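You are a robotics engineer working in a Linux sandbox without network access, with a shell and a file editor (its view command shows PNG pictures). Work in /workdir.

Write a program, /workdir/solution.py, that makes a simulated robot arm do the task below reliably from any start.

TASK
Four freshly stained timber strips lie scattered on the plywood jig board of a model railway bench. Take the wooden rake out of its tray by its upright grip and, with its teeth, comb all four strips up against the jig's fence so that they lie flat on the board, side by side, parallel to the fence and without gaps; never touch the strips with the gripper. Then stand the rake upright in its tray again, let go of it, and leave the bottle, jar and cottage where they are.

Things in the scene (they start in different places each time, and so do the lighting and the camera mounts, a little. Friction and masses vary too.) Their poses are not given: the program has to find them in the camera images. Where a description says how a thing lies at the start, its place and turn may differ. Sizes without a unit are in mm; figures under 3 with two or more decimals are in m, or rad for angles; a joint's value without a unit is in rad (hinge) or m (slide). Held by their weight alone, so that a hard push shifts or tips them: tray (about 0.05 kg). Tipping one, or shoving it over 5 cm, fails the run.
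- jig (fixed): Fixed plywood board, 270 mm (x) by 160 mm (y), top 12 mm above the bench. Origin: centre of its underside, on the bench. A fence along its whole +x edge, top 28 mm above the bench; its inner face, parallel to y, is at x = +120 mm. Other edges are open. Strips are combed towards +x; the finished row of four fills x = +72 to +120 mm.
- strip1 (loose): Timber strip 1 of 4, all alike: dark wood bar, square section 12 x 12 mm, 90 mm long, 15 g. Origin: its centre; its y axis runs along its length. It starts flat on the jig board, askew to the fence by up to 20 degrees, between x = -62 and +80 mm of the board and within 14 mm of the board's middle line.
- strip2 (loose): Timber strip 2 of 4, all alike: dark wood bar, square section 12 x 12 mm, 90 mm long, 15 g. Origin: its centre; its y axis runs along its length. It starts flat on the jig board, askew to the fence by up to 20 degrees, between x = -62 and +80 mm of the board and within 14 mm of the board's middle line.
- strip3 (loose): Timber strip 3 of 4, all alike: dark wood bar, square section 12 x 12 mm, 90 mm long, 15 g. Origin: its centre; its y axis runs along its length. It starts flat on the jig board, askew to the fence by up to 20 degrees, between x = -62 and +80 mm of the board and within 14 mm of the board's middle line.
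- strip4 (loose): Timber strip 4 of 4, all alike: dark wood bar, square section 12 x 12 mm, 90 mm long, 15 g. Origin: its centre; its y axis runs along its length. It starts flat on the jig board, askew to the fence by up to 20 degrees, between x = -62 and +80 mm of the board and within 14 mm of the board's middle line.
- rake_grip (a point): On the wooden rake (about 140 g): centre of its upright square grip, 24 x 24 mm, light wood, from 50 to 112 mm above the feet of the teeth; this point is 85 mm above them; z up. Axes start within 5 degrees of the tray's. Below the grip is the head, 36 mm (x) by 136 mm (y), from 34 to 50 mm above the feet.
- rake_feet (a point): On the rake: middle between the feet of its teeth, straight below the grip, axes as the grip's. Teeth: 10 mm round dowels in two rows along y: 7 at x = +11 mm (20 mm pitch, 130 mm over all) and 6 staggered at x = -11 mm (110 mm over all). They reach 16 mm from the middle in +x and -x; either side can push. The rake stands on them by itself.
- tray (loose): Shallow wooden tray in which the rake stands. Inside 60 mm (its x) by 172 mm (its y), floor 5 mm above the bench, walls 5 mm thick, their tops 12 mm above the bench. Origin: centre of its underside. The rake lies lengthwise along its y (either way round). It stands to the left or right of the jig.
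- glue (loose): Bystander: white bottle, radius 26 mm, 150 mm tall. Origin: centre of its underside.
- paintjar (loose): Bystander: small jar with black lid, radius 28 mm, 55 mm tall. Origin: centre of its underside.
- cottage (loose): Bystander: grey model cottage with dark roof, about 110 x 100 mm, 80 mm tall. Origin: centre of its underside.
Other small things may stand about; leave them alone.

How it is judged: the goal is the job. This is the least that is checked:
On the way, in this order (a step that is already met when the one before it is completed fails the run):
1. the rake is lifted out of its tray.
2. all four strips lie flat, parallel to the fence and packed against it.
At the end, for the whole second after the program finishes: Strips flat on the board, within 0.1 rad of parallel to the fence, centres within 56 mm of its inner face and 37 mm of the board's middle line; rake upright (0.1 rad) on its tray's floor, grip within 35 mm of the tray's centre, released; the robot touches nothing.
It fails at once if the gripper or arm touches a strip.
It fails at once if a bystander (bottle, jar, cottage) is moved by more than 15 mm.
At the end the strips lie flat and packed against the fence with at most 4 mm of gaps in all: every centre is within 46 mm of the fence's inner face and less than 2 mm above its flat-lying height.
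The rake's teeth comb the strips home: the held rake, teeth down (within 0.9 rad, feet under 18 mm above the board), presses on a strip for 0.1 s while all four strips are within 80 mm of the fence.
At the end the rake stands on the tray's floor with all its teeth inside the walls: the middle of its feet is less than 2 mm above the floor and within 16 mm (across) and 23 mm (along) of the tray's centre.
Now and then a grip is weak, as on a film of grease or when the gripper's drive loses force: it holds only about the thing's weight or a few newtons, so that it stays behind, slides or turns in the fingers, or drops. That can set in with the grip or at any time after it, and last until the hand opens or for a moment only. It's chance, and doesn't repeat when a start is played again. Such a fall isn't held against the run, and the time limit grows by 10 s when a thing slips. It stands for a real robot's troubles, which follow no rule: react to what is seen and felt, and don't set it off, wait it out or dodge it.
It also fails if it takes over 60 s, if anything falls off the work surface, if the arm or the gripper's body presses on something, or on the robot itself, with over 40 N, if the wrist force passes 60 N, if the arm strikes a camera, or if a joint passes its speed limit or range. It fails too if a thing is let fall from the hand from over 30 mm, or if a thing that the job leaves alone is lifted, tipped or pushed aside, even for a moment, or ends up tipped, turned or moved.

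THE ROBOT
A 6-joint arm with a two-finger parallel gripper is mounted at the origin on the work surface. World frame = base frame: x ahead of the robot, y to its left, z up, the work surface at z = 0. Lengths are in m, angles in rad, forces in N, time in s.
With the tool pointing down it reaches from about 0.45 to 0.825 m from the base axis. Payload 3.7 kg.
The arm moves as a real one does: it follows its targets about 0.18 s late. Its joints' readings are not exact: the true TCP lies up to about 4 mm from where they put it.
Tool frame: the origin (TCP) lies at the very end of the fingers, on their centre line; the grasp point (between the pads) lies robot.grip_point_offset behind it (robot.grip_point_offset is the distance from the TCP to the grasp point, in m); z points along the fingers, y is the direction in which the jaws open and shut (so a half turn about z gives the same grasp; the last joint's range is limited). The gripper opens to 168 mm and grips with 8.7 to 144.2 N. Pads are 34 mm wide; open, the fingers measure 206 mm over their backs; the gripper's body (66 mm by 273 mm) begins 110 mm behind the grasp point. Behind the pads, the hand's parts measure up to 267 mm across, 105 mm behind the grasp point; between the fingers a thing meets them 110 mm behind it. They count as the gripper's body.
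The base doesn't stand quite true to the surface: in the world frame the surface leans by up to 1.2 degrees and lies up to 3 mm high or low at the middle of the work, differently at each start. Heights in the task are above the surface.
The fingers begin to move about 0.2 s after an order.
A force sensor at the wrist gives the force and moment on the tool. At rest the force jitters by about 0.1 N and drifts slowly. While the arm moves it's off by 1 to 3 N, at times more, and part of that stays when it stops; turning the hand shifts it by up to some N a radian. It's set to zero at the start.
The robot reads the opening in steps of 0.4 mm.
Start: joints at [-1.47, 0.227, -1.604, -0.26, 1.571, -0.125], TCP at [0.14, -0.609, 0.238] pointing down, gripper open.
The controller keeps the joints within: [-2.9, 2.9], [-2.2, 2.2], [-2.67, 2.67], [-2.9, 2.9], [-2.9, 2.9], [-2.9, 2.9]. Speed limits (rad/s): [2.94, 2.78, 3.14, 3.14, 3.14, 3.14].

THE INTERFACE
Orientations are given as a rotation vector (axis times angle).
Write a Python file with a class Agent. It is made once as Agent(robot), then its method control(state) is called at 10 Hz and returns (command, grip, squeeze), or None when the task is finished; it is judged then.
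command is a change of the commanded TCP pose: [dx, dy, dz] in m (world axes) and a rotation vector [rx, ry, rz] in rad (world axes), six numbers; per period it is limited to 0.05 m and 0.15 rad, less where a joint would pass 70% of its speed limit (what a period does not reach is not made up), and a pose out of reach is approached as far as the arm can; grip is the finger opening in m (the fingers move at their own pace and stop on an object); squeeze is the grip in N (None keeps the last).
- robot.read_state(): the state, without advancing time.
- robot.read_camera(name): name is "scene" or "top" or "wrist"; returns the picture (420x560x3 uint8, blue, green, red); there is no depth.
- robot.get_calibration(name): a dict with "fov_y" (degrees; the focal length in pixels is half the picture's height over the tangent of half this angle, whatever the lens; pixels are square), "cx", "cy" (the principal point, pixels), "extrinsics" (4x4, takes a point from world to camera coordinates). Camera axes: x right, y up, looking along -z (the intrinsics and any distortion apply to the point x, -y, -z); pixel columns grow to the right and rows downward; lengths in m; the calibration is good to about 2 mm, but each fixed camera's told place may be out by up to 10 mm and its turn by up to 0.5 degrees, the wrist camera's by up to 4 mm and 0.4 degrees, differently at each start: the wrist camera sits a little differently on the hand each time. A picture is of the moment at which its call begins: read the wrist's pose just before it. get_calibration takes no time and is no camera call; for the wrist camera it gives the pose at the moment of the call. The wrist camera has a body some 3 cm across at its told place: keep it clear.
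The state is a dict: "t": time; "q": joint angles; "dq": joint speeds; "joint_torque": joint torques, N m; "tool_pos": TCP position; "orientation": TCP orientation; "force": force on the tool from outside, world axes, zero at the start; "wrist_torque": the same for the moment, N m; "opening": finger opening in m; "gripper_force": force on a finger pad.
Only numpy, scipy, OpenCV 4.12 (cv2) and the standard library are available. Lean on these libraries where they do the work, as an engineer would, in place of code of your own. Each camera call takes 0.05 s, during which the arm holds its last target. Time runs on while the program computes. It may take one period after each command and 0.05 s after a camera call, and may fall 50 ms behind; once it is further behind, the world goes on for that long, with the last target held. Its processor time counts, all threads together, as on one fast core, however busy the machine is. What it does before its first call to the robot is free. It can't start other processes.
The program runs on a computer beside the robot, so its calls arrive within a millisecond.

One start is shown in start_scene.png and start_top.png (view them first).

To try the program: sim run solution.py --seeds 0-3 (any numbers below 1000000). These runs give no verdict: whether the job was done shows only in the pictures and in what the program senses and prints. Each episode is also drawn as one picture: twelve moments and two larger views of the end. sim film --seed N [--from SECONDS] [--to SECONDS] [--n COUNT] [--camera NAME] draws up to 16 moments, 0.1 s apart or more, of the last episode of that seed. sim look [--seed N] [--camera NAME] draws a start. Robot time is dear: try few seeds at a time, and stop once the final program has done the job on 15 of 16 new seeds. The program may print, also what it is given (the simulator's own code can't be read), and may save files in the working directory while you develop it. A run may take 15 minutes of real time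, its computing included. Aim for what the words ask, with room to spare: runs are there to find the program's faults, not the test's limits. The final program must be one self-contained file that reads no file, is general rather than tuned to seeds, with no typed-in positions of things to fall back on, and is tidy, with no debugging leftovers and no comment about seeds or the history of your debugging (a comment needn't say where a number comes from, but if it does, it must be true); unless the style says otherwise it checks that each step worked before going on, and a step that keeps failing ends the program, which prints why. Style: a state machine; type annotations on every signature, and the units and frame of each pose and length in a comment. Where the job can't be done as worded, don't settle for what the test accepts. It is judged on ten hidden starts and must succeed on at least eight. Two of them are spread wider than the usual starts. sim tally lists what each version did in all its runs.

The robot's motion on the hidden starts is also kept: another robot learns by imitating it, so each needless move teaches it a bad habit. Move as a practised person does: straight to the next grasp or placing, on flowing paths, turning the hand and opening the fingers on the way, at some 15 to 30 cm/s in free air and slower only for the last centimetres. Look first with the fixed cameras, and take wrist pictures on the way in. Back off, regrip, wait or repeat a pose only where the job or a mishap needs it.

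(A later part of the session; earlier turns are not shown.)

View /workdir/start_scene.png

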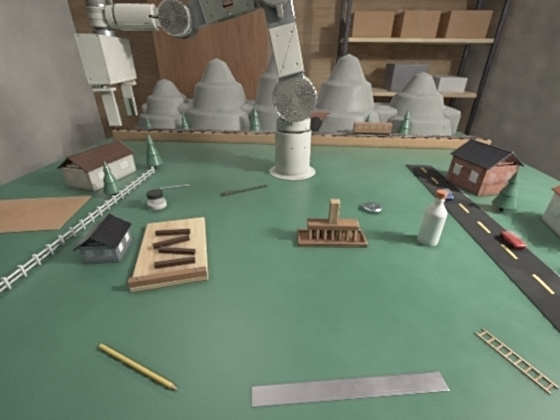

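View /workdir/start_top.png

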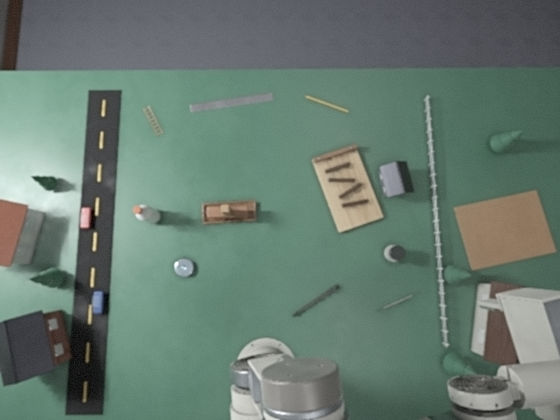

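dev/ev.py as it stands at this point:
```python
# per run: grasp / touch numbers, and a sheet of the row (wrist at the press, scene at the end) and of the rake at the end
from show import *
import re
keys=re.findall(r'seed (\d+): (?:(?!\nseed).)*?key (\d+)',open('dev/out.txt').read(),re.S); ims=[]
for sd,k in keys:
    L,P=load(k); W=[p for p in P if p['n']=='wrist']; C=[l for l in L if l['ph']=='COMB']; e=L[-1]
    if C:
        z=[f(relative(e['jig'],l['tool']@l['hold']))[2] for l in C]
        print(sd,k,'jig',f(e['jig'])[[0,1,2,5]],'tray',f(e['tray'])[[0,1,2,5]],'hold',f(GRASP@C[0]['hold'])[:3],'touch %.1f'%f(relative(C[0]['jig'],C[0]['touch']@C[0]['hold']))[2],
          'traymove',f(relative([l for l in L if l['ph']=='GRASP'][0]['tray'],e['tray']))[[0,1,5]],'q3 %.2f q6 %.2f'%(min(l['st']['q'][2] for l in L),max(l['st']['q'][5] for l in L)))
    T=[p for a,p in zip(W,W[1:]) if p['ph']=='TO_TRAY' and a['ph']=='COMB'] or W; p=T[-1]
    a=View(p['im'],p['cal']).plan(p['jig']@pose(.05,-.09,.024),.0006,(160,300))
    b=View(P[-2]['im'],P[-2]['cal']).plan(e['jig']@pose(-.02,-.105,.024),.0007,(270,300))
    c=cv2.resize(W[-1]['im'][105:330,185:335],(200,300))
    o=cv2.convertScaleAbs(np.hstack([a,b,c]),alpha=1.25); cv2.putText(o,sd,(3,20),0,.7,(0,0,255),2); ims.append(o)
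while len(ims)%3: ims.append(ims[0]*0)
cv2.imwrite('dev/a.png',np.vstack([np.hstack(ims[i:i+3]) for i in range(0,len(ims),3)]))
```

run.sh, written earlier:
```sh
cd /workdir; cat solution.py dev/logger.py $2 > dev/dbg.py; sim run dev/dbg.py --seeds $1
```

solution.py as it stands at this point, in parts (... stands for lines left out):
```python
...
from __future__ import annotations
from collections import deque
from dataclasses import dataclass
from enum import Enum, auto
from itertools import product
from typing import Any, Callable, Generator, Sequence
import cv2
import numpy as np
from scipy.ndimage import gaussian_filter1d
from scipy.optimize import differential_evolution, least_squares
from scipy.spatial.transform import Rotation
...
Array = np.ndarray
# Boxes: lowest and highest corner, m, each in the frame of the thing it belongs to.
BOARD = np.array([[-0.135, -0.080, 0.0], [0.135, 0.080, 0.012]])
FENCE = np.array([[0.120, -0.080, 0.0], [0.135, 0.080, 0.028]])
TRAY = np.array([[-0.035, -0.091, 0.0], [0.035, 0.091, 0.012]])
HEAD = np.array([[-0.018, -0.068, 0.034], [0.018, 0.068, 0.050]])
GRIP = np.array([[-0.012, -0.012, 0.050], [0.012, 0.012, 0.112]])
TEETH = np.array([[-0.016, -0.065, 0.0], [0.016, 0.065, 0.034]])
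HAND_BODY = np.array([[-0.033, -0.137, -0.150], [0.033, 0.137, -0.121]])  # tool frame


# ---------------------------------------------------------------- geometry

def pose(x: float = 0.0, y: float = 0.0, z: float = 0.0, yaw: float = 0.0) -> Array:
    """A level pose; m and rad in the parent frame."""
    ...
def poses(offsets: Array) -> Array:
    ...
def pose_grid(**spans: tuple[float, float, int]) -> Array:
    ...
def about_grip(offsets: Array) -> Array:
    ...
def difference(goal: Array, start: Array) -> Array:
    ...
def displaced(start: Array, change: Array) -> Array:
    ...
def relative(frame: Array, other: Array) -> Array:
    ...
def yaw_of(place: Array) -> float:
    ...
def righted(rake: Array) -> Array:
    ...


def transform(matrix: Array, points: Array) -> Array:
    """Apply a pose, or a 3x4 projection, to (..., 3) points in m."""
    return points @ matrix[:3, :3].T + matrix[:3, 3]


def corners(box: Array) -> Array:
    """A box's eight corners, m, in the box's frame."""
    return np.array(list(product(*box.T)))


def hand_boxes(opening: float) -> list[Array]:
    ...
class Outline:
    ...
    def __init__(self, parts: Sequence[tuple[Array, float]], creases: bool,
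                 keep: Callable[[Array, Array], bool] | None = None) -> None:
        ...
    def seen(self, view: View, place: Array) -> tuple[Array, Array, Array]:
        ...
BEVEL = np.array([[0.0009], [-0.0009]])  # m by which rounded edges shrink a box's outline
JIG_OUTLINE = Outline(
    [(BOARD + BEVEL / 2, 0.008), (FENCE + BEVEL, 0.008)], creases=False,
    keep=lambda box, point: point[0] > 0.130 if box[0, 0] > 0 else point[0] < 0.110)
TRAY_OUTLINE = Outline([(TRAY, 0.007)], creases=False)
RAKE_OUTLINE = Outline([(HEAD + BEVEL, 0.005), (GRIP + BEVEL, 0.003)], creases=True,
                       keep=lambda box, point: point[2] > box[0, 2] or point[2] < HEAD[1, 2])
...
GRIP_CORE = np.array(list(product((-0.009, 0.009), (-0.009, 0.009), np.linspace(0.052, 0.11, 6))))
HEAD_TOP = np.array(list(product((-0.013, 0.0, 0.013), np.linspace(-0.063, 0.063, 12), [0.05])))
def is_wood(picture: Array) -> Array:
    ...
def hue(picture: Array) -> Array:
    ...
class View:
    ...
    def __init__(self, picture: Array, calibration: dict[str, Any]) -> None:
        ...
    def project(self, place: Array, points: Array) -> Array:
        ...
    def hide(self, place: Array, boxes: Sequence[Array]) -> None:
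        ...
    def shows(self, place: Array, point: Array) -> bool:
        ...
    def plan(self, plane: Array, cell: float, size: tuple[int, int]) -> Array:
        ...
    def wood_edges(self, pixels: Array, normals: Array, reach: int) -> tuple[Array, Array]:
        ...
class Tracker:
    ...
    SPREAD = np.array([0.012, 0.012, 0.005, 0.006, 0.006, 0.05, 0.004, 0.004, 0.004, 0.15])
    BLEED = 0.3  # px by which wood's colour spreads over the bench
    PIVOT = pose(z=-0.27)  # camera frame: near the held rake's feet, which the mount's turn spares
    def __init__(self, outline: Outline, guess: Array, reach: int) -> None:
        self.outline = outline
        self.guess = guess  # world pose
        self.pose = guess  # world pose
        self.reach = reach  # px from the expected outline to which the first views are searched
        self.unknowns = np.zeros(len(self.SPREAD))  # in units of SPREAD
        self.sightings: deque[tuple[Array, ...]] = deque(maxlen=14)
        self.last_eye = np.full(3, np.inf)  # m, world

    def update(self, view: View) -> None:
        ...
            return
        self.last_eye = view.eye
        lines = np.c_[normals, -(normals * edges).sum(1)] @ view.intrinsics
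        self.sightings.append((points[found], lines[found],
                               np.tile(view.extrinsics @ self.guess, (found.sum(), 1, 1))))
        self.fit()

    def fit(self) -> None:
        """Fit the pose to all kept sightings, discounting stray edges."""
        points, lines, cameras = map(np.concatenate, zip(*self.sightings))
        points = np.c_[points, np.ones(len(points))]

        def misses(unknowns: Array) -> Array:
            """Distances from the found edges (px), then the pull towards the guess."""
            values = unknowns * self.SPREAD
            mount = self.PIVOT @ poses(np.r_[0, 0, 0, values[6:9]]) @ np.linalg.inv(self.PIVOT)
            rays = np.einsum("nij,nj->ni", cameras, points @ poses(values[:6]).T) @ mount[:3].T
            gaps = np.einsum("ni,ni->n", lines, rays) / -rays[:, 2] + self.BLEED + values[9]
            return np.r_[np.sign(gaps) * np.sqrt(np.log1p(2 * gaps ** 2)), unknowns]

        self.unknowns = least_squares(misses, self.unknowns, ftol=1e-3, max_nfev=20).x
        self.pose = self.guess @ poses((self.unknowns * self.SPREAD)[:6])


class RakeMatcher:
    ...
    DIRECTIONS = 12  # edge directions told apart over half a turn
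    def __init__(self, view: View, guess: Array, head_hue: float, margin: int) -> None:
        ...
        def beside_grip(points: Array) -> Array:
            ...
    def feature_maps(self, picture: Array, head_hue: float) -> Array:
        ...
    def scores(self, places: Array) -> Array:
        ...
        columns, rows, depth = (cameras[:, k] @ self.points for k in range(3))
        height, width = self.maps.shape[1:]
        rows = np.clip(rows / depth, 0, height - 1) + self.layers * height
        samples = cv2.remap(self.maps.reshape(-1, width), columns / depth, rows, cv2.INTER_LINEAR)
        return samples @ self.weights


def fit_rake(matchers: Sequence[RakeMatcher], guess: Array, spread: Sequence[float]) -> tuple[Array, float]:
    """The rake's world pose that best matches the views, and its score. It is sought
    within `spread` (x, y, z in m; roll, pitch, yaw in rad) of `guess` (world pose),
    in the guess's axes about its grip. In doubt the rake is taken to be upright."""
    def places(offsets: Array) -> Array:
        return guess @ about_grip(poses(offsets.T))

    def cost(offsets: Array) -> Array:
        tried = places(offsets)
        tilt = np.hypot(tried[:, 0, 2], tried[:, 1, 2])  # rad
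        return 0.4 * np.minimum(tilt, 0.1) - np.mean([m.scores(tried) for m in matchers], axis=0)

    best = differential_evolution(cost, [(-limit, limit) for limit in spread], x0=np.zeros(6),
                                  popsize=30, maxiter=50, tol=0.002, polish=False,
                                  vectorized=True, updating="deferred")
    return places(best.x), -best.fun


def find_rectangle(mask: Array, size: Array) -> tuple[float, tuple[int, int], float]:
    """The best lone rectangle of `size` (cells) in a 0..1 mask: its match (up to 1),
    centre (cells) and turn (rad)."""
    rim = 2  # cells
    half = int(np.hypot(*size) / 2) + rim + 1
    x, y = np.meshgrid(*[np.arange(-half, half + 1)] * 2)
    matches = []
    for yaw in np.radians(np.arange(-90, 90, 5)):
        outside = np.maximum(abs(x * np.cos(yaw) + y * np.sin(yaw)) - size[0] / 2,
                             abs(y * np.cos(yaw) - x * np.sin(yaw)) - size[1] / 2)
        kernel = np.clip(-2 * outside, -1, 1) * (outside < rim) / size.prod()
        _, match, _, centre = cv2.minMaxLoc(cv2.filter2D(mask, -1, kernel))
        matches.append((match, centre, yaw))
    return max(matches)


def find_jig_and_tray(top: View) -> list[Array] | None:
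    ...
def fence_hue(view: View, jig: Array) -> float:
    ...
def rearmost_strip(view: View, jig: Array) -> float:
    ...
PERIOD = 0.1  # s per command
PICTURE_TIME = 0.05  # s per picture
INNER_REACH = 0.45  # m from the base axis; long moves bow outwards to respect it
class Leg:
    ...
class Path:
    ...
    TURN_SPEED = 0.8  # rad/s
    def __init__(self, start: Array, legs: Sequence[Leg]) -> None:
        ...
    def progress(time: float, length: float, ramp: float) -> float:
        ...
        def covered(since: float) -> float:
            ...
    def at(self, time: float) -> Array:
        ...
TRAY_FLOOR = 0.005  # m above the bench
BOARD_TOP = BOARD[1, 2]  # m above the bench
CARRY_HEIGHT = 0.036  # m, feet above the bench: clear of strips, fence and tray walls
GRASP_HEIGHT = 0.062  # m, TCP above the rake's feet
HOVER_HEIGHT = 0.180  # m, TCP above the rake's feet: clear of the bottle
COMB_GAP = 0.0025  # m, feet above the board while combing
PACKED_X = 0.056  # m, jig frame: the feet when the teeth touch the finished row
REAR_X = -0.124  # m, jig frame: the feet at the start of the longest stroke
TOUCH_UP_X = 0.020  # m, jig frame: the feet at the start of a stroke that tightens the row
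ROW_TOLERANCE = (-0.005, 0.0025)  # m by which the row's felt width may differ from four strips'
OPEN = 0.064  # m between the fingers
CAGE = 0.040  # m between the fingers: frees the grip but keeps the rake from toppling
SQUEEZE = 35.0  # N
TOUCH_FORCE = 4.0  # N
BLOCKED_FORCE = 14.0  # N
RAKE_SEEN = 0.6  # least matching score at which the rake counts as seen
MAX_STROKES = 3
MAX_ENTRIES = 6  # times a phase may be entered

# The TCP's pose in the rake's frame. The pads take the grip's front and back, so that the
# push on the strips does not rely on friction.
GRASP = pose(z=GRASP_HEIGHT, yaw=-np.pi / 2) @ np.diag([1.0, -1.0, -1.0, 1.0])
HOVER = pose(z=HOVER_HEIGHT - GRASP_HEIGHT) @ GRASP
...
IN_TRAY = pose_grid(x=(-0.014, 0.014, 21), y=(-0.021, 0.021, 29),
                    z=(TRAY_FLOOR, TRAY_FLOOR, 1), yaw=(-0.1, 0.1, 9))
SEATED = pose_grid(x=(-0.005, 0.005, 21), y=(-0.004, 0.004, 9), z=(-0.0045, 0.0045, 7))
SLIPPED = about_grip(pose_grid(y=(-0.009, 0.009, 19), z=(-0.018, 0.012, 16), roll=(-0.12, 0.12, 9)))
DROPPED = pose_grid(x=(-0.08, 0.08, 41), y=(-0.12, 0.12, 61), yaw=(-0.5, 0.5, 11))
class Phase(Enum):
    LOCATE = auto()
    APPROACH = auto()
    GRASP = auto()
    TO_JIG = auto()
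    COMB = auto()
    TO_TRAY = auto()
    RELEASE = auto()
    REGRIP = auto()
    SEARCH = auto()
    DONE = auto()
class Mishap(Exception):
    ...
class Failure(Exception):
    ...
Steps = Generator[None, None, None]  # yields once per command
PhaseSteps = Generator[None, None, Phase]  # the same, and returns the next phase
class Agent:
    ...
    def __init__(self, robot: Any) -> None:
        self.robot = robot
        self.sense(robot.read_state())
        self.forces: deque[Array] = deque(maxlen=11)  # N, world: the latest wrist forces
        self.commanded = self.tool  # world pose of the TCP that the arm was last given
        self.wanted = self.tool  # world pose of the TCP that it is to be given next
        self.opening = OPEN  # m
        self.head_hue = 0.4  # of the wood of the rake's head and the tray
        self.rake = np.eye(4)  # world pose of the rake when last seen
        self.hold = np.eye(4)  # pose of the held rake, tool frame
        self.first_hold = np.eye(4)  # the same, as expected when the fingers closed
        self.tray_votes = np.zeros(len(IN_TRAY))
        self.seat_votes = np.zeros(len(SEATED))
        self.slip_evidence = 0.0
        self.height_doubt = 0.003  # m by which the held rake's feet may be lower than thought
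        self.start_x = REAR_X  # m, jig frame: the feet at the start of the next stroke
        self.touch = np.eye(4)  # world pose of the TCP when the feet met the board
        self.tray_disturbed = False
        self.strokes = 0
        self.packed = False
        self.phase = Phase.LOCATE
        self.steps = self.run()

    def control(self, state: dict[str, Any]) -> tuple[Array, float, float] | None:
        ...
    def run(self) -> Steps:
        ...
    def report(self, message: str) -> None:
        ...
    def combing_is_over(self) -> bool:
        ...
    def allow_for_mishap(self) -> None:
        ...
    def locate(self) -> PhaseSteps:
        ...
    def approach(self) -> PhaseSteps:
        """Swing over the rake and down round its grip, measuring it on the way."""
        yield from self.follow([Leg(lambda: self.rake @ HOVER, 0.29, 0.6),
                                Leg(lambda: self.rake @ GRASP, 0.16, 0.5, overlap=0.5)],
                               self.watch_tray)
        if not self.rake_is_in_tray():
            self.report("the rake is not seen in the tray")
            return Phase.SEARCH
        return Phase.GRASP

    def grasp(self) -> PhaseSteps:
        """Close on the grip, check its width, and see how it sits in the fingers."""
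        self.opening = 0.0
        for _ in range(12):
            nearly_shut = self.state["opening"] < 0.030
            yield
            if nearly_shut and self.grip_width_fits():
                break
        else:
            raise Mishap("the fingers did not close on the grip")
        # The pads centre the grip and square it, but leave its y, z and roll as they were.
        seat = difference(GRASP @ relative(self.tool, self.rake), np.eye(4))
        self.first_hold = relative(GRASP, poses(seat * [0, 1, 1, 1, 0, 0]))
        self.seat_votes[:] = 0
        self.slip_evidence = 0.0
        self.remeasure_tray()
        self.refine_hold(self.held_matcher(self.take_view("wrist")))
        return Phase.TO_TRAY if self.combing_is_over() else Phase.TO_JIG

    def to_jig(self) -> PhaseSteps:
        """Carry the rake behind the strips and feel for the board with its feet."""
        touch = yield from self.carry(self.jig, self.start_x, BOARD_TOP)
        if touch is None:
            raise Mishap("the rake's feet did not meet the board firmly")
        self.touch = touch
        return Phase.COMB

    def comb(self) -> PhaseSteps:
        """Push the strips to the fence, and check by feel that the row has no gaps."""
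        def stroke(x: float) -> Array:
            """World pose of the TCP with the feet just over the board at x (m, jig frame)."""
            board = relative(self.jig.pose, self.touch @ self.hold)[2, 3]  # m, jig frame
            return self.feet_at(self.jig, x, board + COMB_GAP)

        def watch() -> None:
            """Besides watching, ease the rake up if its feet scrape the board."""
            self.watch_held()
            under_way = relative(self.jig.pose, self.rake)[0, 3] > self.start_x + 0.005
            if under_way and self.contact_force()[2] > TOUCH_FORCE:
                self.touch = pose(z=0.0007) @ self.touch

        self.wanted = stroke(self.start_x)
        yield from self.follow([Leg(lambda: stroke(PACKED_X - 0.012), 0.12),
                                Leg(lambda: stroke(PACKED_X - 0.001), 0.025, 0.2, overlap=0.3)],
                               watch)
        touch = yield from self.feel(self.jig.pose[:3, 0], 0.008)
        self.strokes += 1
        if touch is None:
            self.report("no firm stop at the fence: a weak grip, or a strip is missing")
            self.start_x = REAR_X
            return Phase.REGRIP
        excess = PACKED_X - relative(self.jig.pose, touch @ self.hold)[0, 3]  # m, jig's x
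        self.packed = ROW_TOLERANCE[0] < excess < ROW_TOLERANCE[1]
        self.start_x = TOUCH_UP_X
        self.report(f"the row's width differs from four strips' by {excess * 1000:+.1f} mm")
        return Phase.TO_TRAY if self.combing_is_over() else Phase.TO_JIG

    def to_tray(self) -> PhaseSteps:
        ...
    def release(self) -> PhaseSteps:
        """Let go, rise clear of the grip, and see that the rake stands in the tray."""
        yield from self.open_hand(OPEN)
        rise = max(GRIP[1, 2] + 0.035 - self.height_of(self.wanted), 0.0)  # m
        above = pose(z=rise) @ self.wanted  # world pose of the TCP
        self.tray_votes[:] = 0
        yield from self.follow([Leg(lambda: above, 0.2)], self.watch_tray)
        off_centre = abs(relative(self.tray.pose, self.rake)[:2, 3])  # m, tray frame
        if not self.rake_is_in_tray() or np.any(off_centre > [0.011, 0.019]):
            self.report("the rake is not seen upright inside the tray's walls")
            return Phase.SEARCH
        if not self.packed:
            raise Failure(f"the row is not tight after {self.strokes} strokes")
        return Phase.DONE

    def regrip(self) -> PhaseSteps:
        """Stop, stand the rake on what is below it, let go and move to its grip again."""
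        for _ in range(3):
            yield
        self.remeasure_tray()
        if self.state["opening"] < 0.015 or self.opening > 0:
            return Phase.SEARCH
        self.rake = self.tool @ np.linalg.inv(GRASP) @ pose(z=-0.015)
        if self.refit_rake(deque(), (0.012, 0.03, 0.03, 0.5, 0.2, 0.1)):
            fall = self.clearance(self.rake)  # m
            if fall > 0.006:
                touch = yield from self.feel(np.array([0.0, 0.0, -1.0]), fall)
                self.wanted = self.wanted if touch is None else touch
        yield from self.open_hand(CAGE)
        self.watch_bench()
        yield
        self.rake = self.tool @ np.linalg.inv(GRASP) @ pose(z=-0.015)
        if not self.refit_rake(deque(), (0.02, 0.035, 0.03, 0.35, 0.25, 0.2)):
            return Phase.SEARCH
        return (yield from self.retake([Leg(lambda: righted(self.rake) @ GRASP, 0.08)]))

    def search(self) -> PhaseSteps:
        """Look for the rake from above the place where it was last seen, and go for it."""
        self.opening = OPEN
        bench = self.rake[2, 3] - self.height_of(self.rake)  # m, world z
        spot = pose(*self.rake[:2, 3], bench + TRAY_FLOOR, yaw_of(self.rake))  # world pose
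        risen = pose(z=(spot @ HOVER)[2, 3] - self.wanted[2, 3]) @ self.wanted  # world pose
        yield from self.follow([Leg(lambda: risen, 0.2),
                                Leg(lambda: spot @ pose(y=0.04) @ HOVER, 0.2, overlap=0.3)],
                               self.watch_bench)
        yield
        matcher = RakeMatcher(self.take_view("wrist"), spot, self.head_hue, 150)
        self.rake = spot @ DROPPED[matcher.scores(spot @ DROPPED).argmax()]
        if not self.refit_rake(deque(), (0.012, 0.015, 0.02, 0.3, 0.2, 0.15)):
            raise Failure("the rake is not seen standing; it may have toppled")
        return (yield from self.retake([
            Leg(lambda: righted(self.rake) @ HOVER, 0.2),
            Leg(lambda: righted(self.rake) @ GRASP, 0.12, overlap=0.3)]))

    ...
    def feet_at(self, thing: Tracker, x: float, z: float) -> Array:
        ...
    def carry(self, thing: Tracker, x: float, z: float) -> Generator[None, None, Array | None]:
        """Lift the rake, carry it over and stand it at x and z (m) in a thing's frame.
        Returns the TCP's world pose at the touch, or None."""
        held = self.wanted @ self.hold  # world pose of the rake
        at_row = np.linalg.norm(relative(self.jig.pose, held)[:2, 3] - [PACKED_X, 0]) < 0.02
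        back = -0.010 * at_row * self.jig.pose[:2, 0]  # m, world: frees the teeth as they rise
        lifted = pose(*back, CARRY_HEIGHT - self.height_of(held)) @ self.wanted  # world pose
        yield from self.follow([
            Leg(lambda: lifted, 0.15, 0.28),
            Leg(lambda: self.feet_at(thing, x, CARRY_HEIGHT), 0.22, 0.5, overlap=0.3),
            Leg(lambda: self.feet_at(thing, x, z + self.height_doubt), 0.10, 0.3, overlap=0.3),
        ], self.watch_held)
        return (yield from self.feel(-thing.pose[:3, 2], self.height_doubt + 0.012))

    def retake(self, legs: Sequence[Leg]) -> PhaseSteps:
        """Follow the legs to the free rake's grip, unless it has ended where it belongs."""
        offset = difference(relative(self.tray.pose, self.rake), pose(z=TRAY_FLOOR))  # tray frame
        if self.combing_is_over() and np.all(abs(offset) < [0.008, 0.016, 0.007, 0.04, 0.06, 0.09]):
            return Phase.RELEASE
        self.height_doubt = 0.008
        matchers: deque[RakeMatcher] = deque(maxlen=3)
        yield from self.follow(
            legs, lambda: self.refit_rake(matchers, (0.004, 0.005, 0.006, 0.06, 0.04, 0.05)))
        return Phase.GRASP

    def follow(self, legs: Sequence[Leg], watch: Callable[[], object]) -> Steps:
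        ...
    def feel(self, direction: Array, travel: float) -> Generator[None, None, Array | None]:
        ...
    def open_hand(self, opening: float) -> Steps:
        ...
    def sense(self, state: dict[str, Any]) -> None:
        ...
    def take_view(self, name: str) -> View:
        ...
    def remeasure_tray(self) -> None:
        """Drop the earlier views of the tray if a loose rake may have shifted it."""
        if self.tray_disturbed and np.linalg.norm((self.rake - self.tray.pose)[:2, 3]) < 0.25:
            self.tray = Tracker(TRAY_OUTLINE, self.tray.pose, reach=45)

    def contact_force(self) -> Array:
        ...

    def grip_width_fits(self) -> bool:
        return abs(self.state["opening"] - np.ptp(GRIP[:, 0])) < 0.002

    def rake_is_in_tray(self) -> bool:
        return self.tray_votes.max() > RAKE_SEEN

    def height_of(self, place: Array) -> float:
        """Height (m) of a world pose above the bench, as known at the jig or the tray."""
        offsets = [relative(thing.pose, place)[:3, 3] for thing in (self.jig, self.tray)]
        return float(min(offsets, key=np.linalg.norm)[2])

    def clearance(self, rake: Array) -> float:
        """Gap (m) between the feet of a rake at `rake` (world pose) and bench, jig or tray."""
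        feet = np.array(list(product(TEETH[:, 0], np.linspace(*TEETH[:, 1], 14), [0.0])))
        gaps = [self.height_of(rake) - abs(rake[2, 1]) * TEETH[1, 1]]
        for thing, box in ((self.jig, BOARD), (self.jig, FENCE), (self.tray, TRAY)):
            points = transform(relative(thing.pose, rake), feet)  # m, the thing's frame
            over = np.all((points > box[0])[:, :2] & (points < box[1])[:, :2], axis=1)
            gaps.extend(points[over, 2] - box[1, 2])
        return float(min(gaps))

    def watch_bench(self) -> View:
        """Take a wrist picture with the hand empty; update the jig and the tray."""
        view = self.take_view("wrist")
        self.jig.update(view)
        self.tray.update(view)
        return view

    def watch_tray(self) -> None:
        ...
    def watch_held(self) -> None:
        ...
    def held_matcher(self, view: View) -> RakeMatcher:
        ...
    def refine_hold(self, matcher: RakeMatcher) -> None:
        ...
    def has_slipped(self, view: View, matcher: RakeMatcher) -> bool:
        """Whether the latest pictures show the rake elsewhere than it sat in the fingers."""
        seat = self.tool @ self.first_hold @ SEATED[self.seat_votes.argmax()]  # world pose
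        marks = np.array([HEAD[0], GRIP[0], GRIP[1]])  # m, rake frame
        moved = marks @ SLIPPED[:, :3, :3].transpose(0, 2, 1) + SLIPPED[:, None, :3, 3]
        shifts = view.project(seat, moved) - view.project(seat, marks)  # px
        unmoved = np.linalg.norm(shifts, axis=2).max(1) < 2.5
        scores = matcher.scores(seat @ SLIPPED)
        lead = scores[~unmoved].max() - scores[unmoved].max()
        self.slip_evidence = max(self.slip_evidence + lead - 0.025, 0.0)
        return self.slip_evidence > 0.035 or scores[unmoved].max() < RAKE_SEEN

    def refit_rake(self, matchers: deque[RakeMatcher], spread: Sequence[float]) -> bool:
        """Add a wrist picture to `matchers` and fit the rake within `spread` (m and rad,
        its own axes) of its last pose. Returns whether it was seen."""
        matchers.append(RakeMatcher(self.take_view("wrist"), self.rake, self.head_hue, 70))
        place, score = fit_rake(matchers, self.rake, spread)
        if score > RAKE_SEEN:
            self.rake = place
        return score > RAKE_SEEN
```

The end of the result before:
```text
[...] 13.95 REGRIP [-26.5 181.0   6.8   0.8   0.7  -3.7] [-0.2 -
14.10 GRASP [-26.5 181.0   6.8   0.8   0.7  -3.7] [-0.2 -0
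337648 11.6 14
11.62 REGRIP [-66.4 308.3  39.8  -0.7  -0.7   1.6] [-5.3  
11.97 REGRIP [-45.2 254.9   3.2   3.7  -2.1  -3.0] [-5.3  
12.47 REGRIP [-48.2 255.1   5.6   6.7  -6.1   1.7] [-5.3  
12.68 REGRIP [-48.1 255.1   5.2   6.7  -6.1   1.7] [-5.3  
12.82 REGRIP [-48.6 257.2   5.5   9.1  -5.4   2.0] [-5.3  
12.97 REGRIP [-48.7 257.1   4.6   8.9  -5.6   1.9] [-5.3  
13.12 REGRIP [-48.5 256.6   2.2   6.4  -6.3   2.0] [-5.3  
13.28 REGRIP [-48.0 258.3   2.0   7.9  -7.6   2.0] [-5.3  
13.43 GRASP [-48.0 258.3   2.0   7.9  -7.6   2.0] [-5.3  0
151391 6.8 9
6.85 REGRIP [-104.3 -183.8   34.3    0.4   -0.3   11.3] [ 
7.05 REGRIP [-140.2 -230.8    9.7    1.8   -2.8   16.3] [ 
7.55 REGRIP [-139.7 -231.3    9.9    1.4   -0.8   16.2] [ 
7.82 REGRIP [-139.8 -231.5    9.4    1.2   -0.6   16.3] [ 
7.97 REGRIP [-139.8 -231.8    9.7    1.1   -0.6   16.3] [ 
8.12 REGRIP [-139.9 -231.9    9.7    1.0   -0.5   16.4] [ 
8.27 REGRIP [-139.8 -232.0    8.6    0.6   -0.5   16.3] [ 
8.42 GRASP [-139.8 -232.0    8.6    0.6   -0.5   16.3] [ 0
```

```bash
cd /workdir; python3 - <<'E'
s=open('solution.py').read()
def rep(a,b):
    global s
    assert s.count(a)==1,(s.count(a),a); s=s.replace(a,b)
def span(a,b,new):
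    global s
    i=s.index(a); j=s.index(b,i) if b else len(s); s=s[:i]+new+s[j:]
span('def fit_rake(','def find_rectangle','''def fit_rake(matchers: Sequence[RakeMatcher], guess: Array, spread: Sequence[float],
             penalty: Callable[[Array], Array]) -> Array:
    """The rake's world pose that best matches the views, less a `penalty` on world poses.
    It is sought within `spread` (x, y, z in m; roll, pitch, yaw in rad) of `guess` (world
    pose), in the guess's axes and about its grip."""
    def places(offsets: Array) -> Array:
        return guess @ about_grip(poses(offsets.T))

    def cost(offsets: Array) -> Array:
        tried = places(offsets)
        return penalty(tried) - np.mean([matcher.scores(tried) for matcher in matchers], axis=0)

    best = differential_evolution(cost, [(-limit, limit) for limit in spread], x0=np.zeros(6),
                                  popsize=30, maxiter=50, tol=0.002, polish=False,
                                  vectorized=True, updating="deferred")
    return places(best.x)


''')
span('    def clearance(','    def watch_bench','''    def clearances(self, rakes: Array) -> Array:
        """For world poses of the rake: the gap (m) from its feet down to bench, jig or tray."""
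        feet = transform_each(rakes, FEET)  # m, world
        gaps = feet[..., 2] - self.bench_under(self.rake)
        for thing, box, top in ((self.jig, BOARD, BOARD_TOP), (self.jig, FENCE, FENCE[1, 2]),
                                (self.tray, TRAY, TRAY_FLOOR)):
            points = transform(np.linalg.inv(thing.pose), feet)  # m, the thing's frame
            over = np.all(((points > box[0]) & (points < box[1]))[..., :2], axis=-1)
            gaps = np.where(over, points[..., 2] - top, gaps)
        return gaps.min(-1)

''')
span('    def height_of(','    def clearances','''    def height_of(self, place: Array) -> float:
        """Height (m) of a world pose above the bench, as known at the jig and the tray."""
        offsets = np.array([relative(thing.pose, place)[:3, 3] for thing in (self.jig, self.tray)])
        nearness = (np.linalg.norm(offsets[:, :2], axis=1) + 0.01) ** -3
        return float(np.average(offsets[:, 2], weights=nearness))

    def bench_under(self, place: Array) -> float:
        """World z (m) of the bench below a world pose."""
        return place[2, 3] - self.height_of(place)

''')
span('    def refit_rake(',None,'''    def refit_rake(self, matchers: deque[RakeMatcher], spread: Sequence[float]) -> bool:
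        """Add a wrist picture to `matchers` and fit the rake within `spread` (m and rad,
        its own axes) of its last pose. Returns whether it was seen, up to its grip's top."""
        def unlikelihood(rakes: Array) -> Array:
            """It cannot sink in, it seldom leans, and once let go it rests as low as it can."""
            sunk = np.maximum(-self.clearances(rakes), 0)  # m
            lean = np.minimum(abs(rakes[:, 2, 0]), 0.1)  # rad
            return 30 * sunk + 0.4 * lean + 4 * (self.opening > 0) * rakes[:, 2, 3]

        view = self.take_view("wrist")
        matchers.append(RakeMatcher(view, self.rake, self.head_hue, 70))
        place = fit_rake(matchers, self.rake, spread, unlikelihood)
        seen = matchers[-1].scores(place[None])[0] > RAKE_SURE and view.shows(place, GRIP_TOP)
        if seen:
            self.rake = place
        return seen
''')
rep("MAX_STROKES = 3","RAKE_SURE = 0.72  # the same when nothing else is known of its pose\nMAX_STROKES = 3")
rep("HAND_BODY = ","""FEET = np.array(list(product((-0.011, 0.011), np.linspace(-0.055, 0.055, 6), [0.0])))  # m, rake frame
GRIP_TOP = np.array([0.0, 0.0, GRIP[1, 2]])  # m, rake frame
HAND_BODY = """)
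rep('''def corners(''','''def transform_each(places: Array, points: Array) -> Array:
    """Apply each of several poses to the same (n, 3) points in m."""
    return points @ places[:, :3, :3].transpose(0, 2, 1) + places[:, None, :3, 3]


def corners(''')
rep('''        moved = marks @ SLIPPED[:, :3, :3].transpose(0, 2, 1) + SLIPPED[:, None, :3, 3]
        shifts = view.project(seat, moved) -''','''        shifts = view.project(seat, transform_each(SLIPPED, marks)) -''')
rep("self.clearance(self.rake)  # m","self.clearances(self.rake[None])[0]  # m")
rep('''            raise Mishap("the fingers did not close on the grip")''','''            self.report("the fingers did not close on the grip")
            return Phase.SEARCH''')
rep('''        self.opening = OPEN
        bench = self.rake[2, 3] - self.height_of(self.rake)  # m, world z
        spot = pose(*self.rake[:2, 3], bench + TRAY_FLOOR, yaw_of(self.rake))  # world pose
''','''        yield from self.open_hand(OPEN)
        level = self.bench_under(self.rake) + TRAY_FLOOR  # m, world z
        spot = pose(*self.rake[:2, 3], level, yaw_of(self.rake))  # world pose
''')
# tray: only slides
rep("self.tray = Tracker(TRAY_OUTLINE, self.tray.pose, reach=45)","self.tray.may_have_slid()")
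rep('''    def fit(self) -> None:''','''    def may_have_slid(self) -> None:
        """Forget the views so far, but keep the height and lean that they gave."""
        self.guess, self.reach = self.pose, 45
        self.spread[2:5] = 1e-4
        self.unknowns[:6] = 0
        self.sightings.clear()
        self.last_eye = np.full(3, np.inf)

    def fit(self) -> None:''')
rep("self.unknowns = np.zeros(len(self.SPREAD))  # in units of SPREAD","self.spread = self.SPREAD.copy()\n        self.unknowns = np.zeros(len(self.spread))  # in units of the spread")
s=s.replace("unknowns * self.SPREAD","unknowns * self.spread")
rep("SQUEEZE = 35.0","SQUEEZE = 28.0"); rep("REAR_X = -0.124","REAR_X = -0.136")
rep('''        self.touch = touch
        return Phase.COMB''','''        if relative(self.jig.pose, touch @ self.hold)[2, 3] > BOARD_TOP + 0.008:
            self.report("the rake has come down on a strip")
            self.start_x = REAR_X
            self.strokes += 1
            return Phase.TO_TRAY if self.combing_is_over() else Phase.TO_JIG
        self.touch = touch
        return Phase.COMB''')
span('''        yield from self.follow([
            Leg(lambda: lifted''','        return (yield from self.feel(-thing','''        way = [lambda: self.feet_at(thing, x, CARRY_HEIGHT)]
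        bend = self.bend_round_strips(lifted, way[0]())
        if bend is not None:
            way.insert(0, lambda: bend)
        yield from self.follow([
            Leg(lambda: lifted, 0.15, 0.28),
            *(Leg(goal, 0.22, 0.5, overlap) for goal, overlap in zip(way, (0.3, 0.5))),
            Leg(lambda: self.feet_at(thing, x, z + self.height_doubt), 0.10, 0.3, overlap=0.3),
        ], self.watch_held)
''')
rep('''    def retake(''','''    def bend_round_strips(self, start: Array, end: Array) -> Array | None:
        """If the straight way between two TCP poses (world) would take the teeth over the
        strips, a pose beside the board by which it does not."""
        side = 0.125  # m from the jig's middle line: the teeth are past the strips' ends
        ends = [relative(self.jig.pose, tool @ self.hold)[:2, 3] for tool in (start, end)]
        inner, outer = sorted(ends, key=lambda feet: abs(feet[1]))  # m, jig frame
        if abs(inner[1]) > 0.03 or abs(outer[1]) < side + 0.03:
            return None
        share = (np.copysign(side, outer[1]) - ends[0][1]) / (ends[1][1] - ends[0][1])
        ahead = ends[0][0] + share * (ends[1][0] - ends[0][0]) - inner[0]  # m along the jig's x
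        if ahead < 0.025:
            return None
        back = (0.012 - ahead) * self.jig.pose[:3, 0]  # m, world
        return pose(*back) @ displaced(start, share * difference(end, start))

    def retake(''')
open('solution.py','w').write(s)
s=open('dev/logger.py').read()
s+='''
_fr=fit_rake
def fit_rake(m,g,sp,pen):
    p=_fr(m,g,sp,pen); print('fit %.2f'%m[-1].scores(p[None])[0],end=' '); return p
'''
open('dev/logger.py','w').write(s)
E
sh dev/run.sh 2,3,7 dev/inj.py; python3 dev/ev.py
```

View /workdir/dev/a.png

```text
seed 2: ran (24.58 s, 0.18 s of it while the program computed)
  peaks (forces smoothed over 0.04 s; joint_speed as a share of its limit): {'wrist_N': 10.68, 'joint_speed': 0.31}
  printed:
    10.8 s, COMB: the row's width differs from four strips' by +0.1 mm
    inject 11.45
    11.9 s, TO_TRAY: the rake has slipped in the fingers
    fit 0.87 fit 0.90 fit 0.90 fit 0.99 fit 0.99 fit 0.92 fit 0.75 18.4 s, COMB: the row's width differs from four strips' by +0.2 mm
    23.1 s, DONE: the strips are packed and the rake stands in its tray
    key 337648
seed 3: ran (20.82 s, 0.17 s of it while the program computed)
  peaks (forces smoothed over 0.04 s; joint_speed as a share of its limit): {'wrist_N': 13.43, 'joint_speed': 0.33}
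  printed:
    5.3 s, TO_JIG: the rake has slipped in the fingers
    fit 0.83 inject 6.15
    fit 1.05 fit 1.03 fit 1.03 fit 1.03 fit 1.00 fit 0.93 15.0 s, COMB: the row's width differs from four strips' by +0.5 mm
    19.4 s, DONE: the strips are packed and the rake stands in its tray
    key 151391
seed 7: ran (24.27 s, 0.23 s of it while the program computed)
  peaks (forces smoothed over 0.04 s; joint_speed as a share of its limit): {'wrist_N': 20.89, 'joint_speed': 0.23}
  printed:
    inject 6.55
    6.8 s, TO_JIG: the rake has slipped in the fingers
    fit 0.79 fit 0.75 fit 1.04 fit 1.08 fit 1.08 fit 1.08 fit 1.07 fit 1.07 fit 1.07 fit 1.07 fit 1.07 fit 1.08 fit 1.07 fit 1.09 fit 1.04 17.8 s, COMB: the row's width differs from four strips' by -1.3 mm
    22.9 s, DONE: the strips are packed and the rake stands in its tray
    key 174053
seed 2 drawn, picture: /workdir/pics/film_35_2.png
seed 3 drawn, picture: /workdir/pics/film_35_3.png
seed 7 drawn, picture: /workdir/pics/film_35_7.png
3 run
2 337648 jig [521.9 240.5   1.8 -18.8] tray [ 514.2 -133.2   -5.8  -20.8] hold [-2.0 -2.7 -1.2] touch 6.0 traymove [ 0.6 -0.0 -0.1] q3 -2.44 q6 2.31
3 151391 jig [ 496.9 -169.8   -2.8    3.7] tray [612.8  42.5   0.3 -16.4] hold [-0.5  1.5 -1.3] touch 12.0 traymove [ 0.3 -0.2 -0.5] q3 -2.55 q6 1.87
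7 174053 jig [ 558.9 -235.0   -1.9  -12.6] tray [612.4  93.4   4.7  15.0] hold [ 0.0 -0.5 -0.9] touch 11.0 traymove [-0.1  0.5  0.3] q3 -2.37 q6 1.34
```

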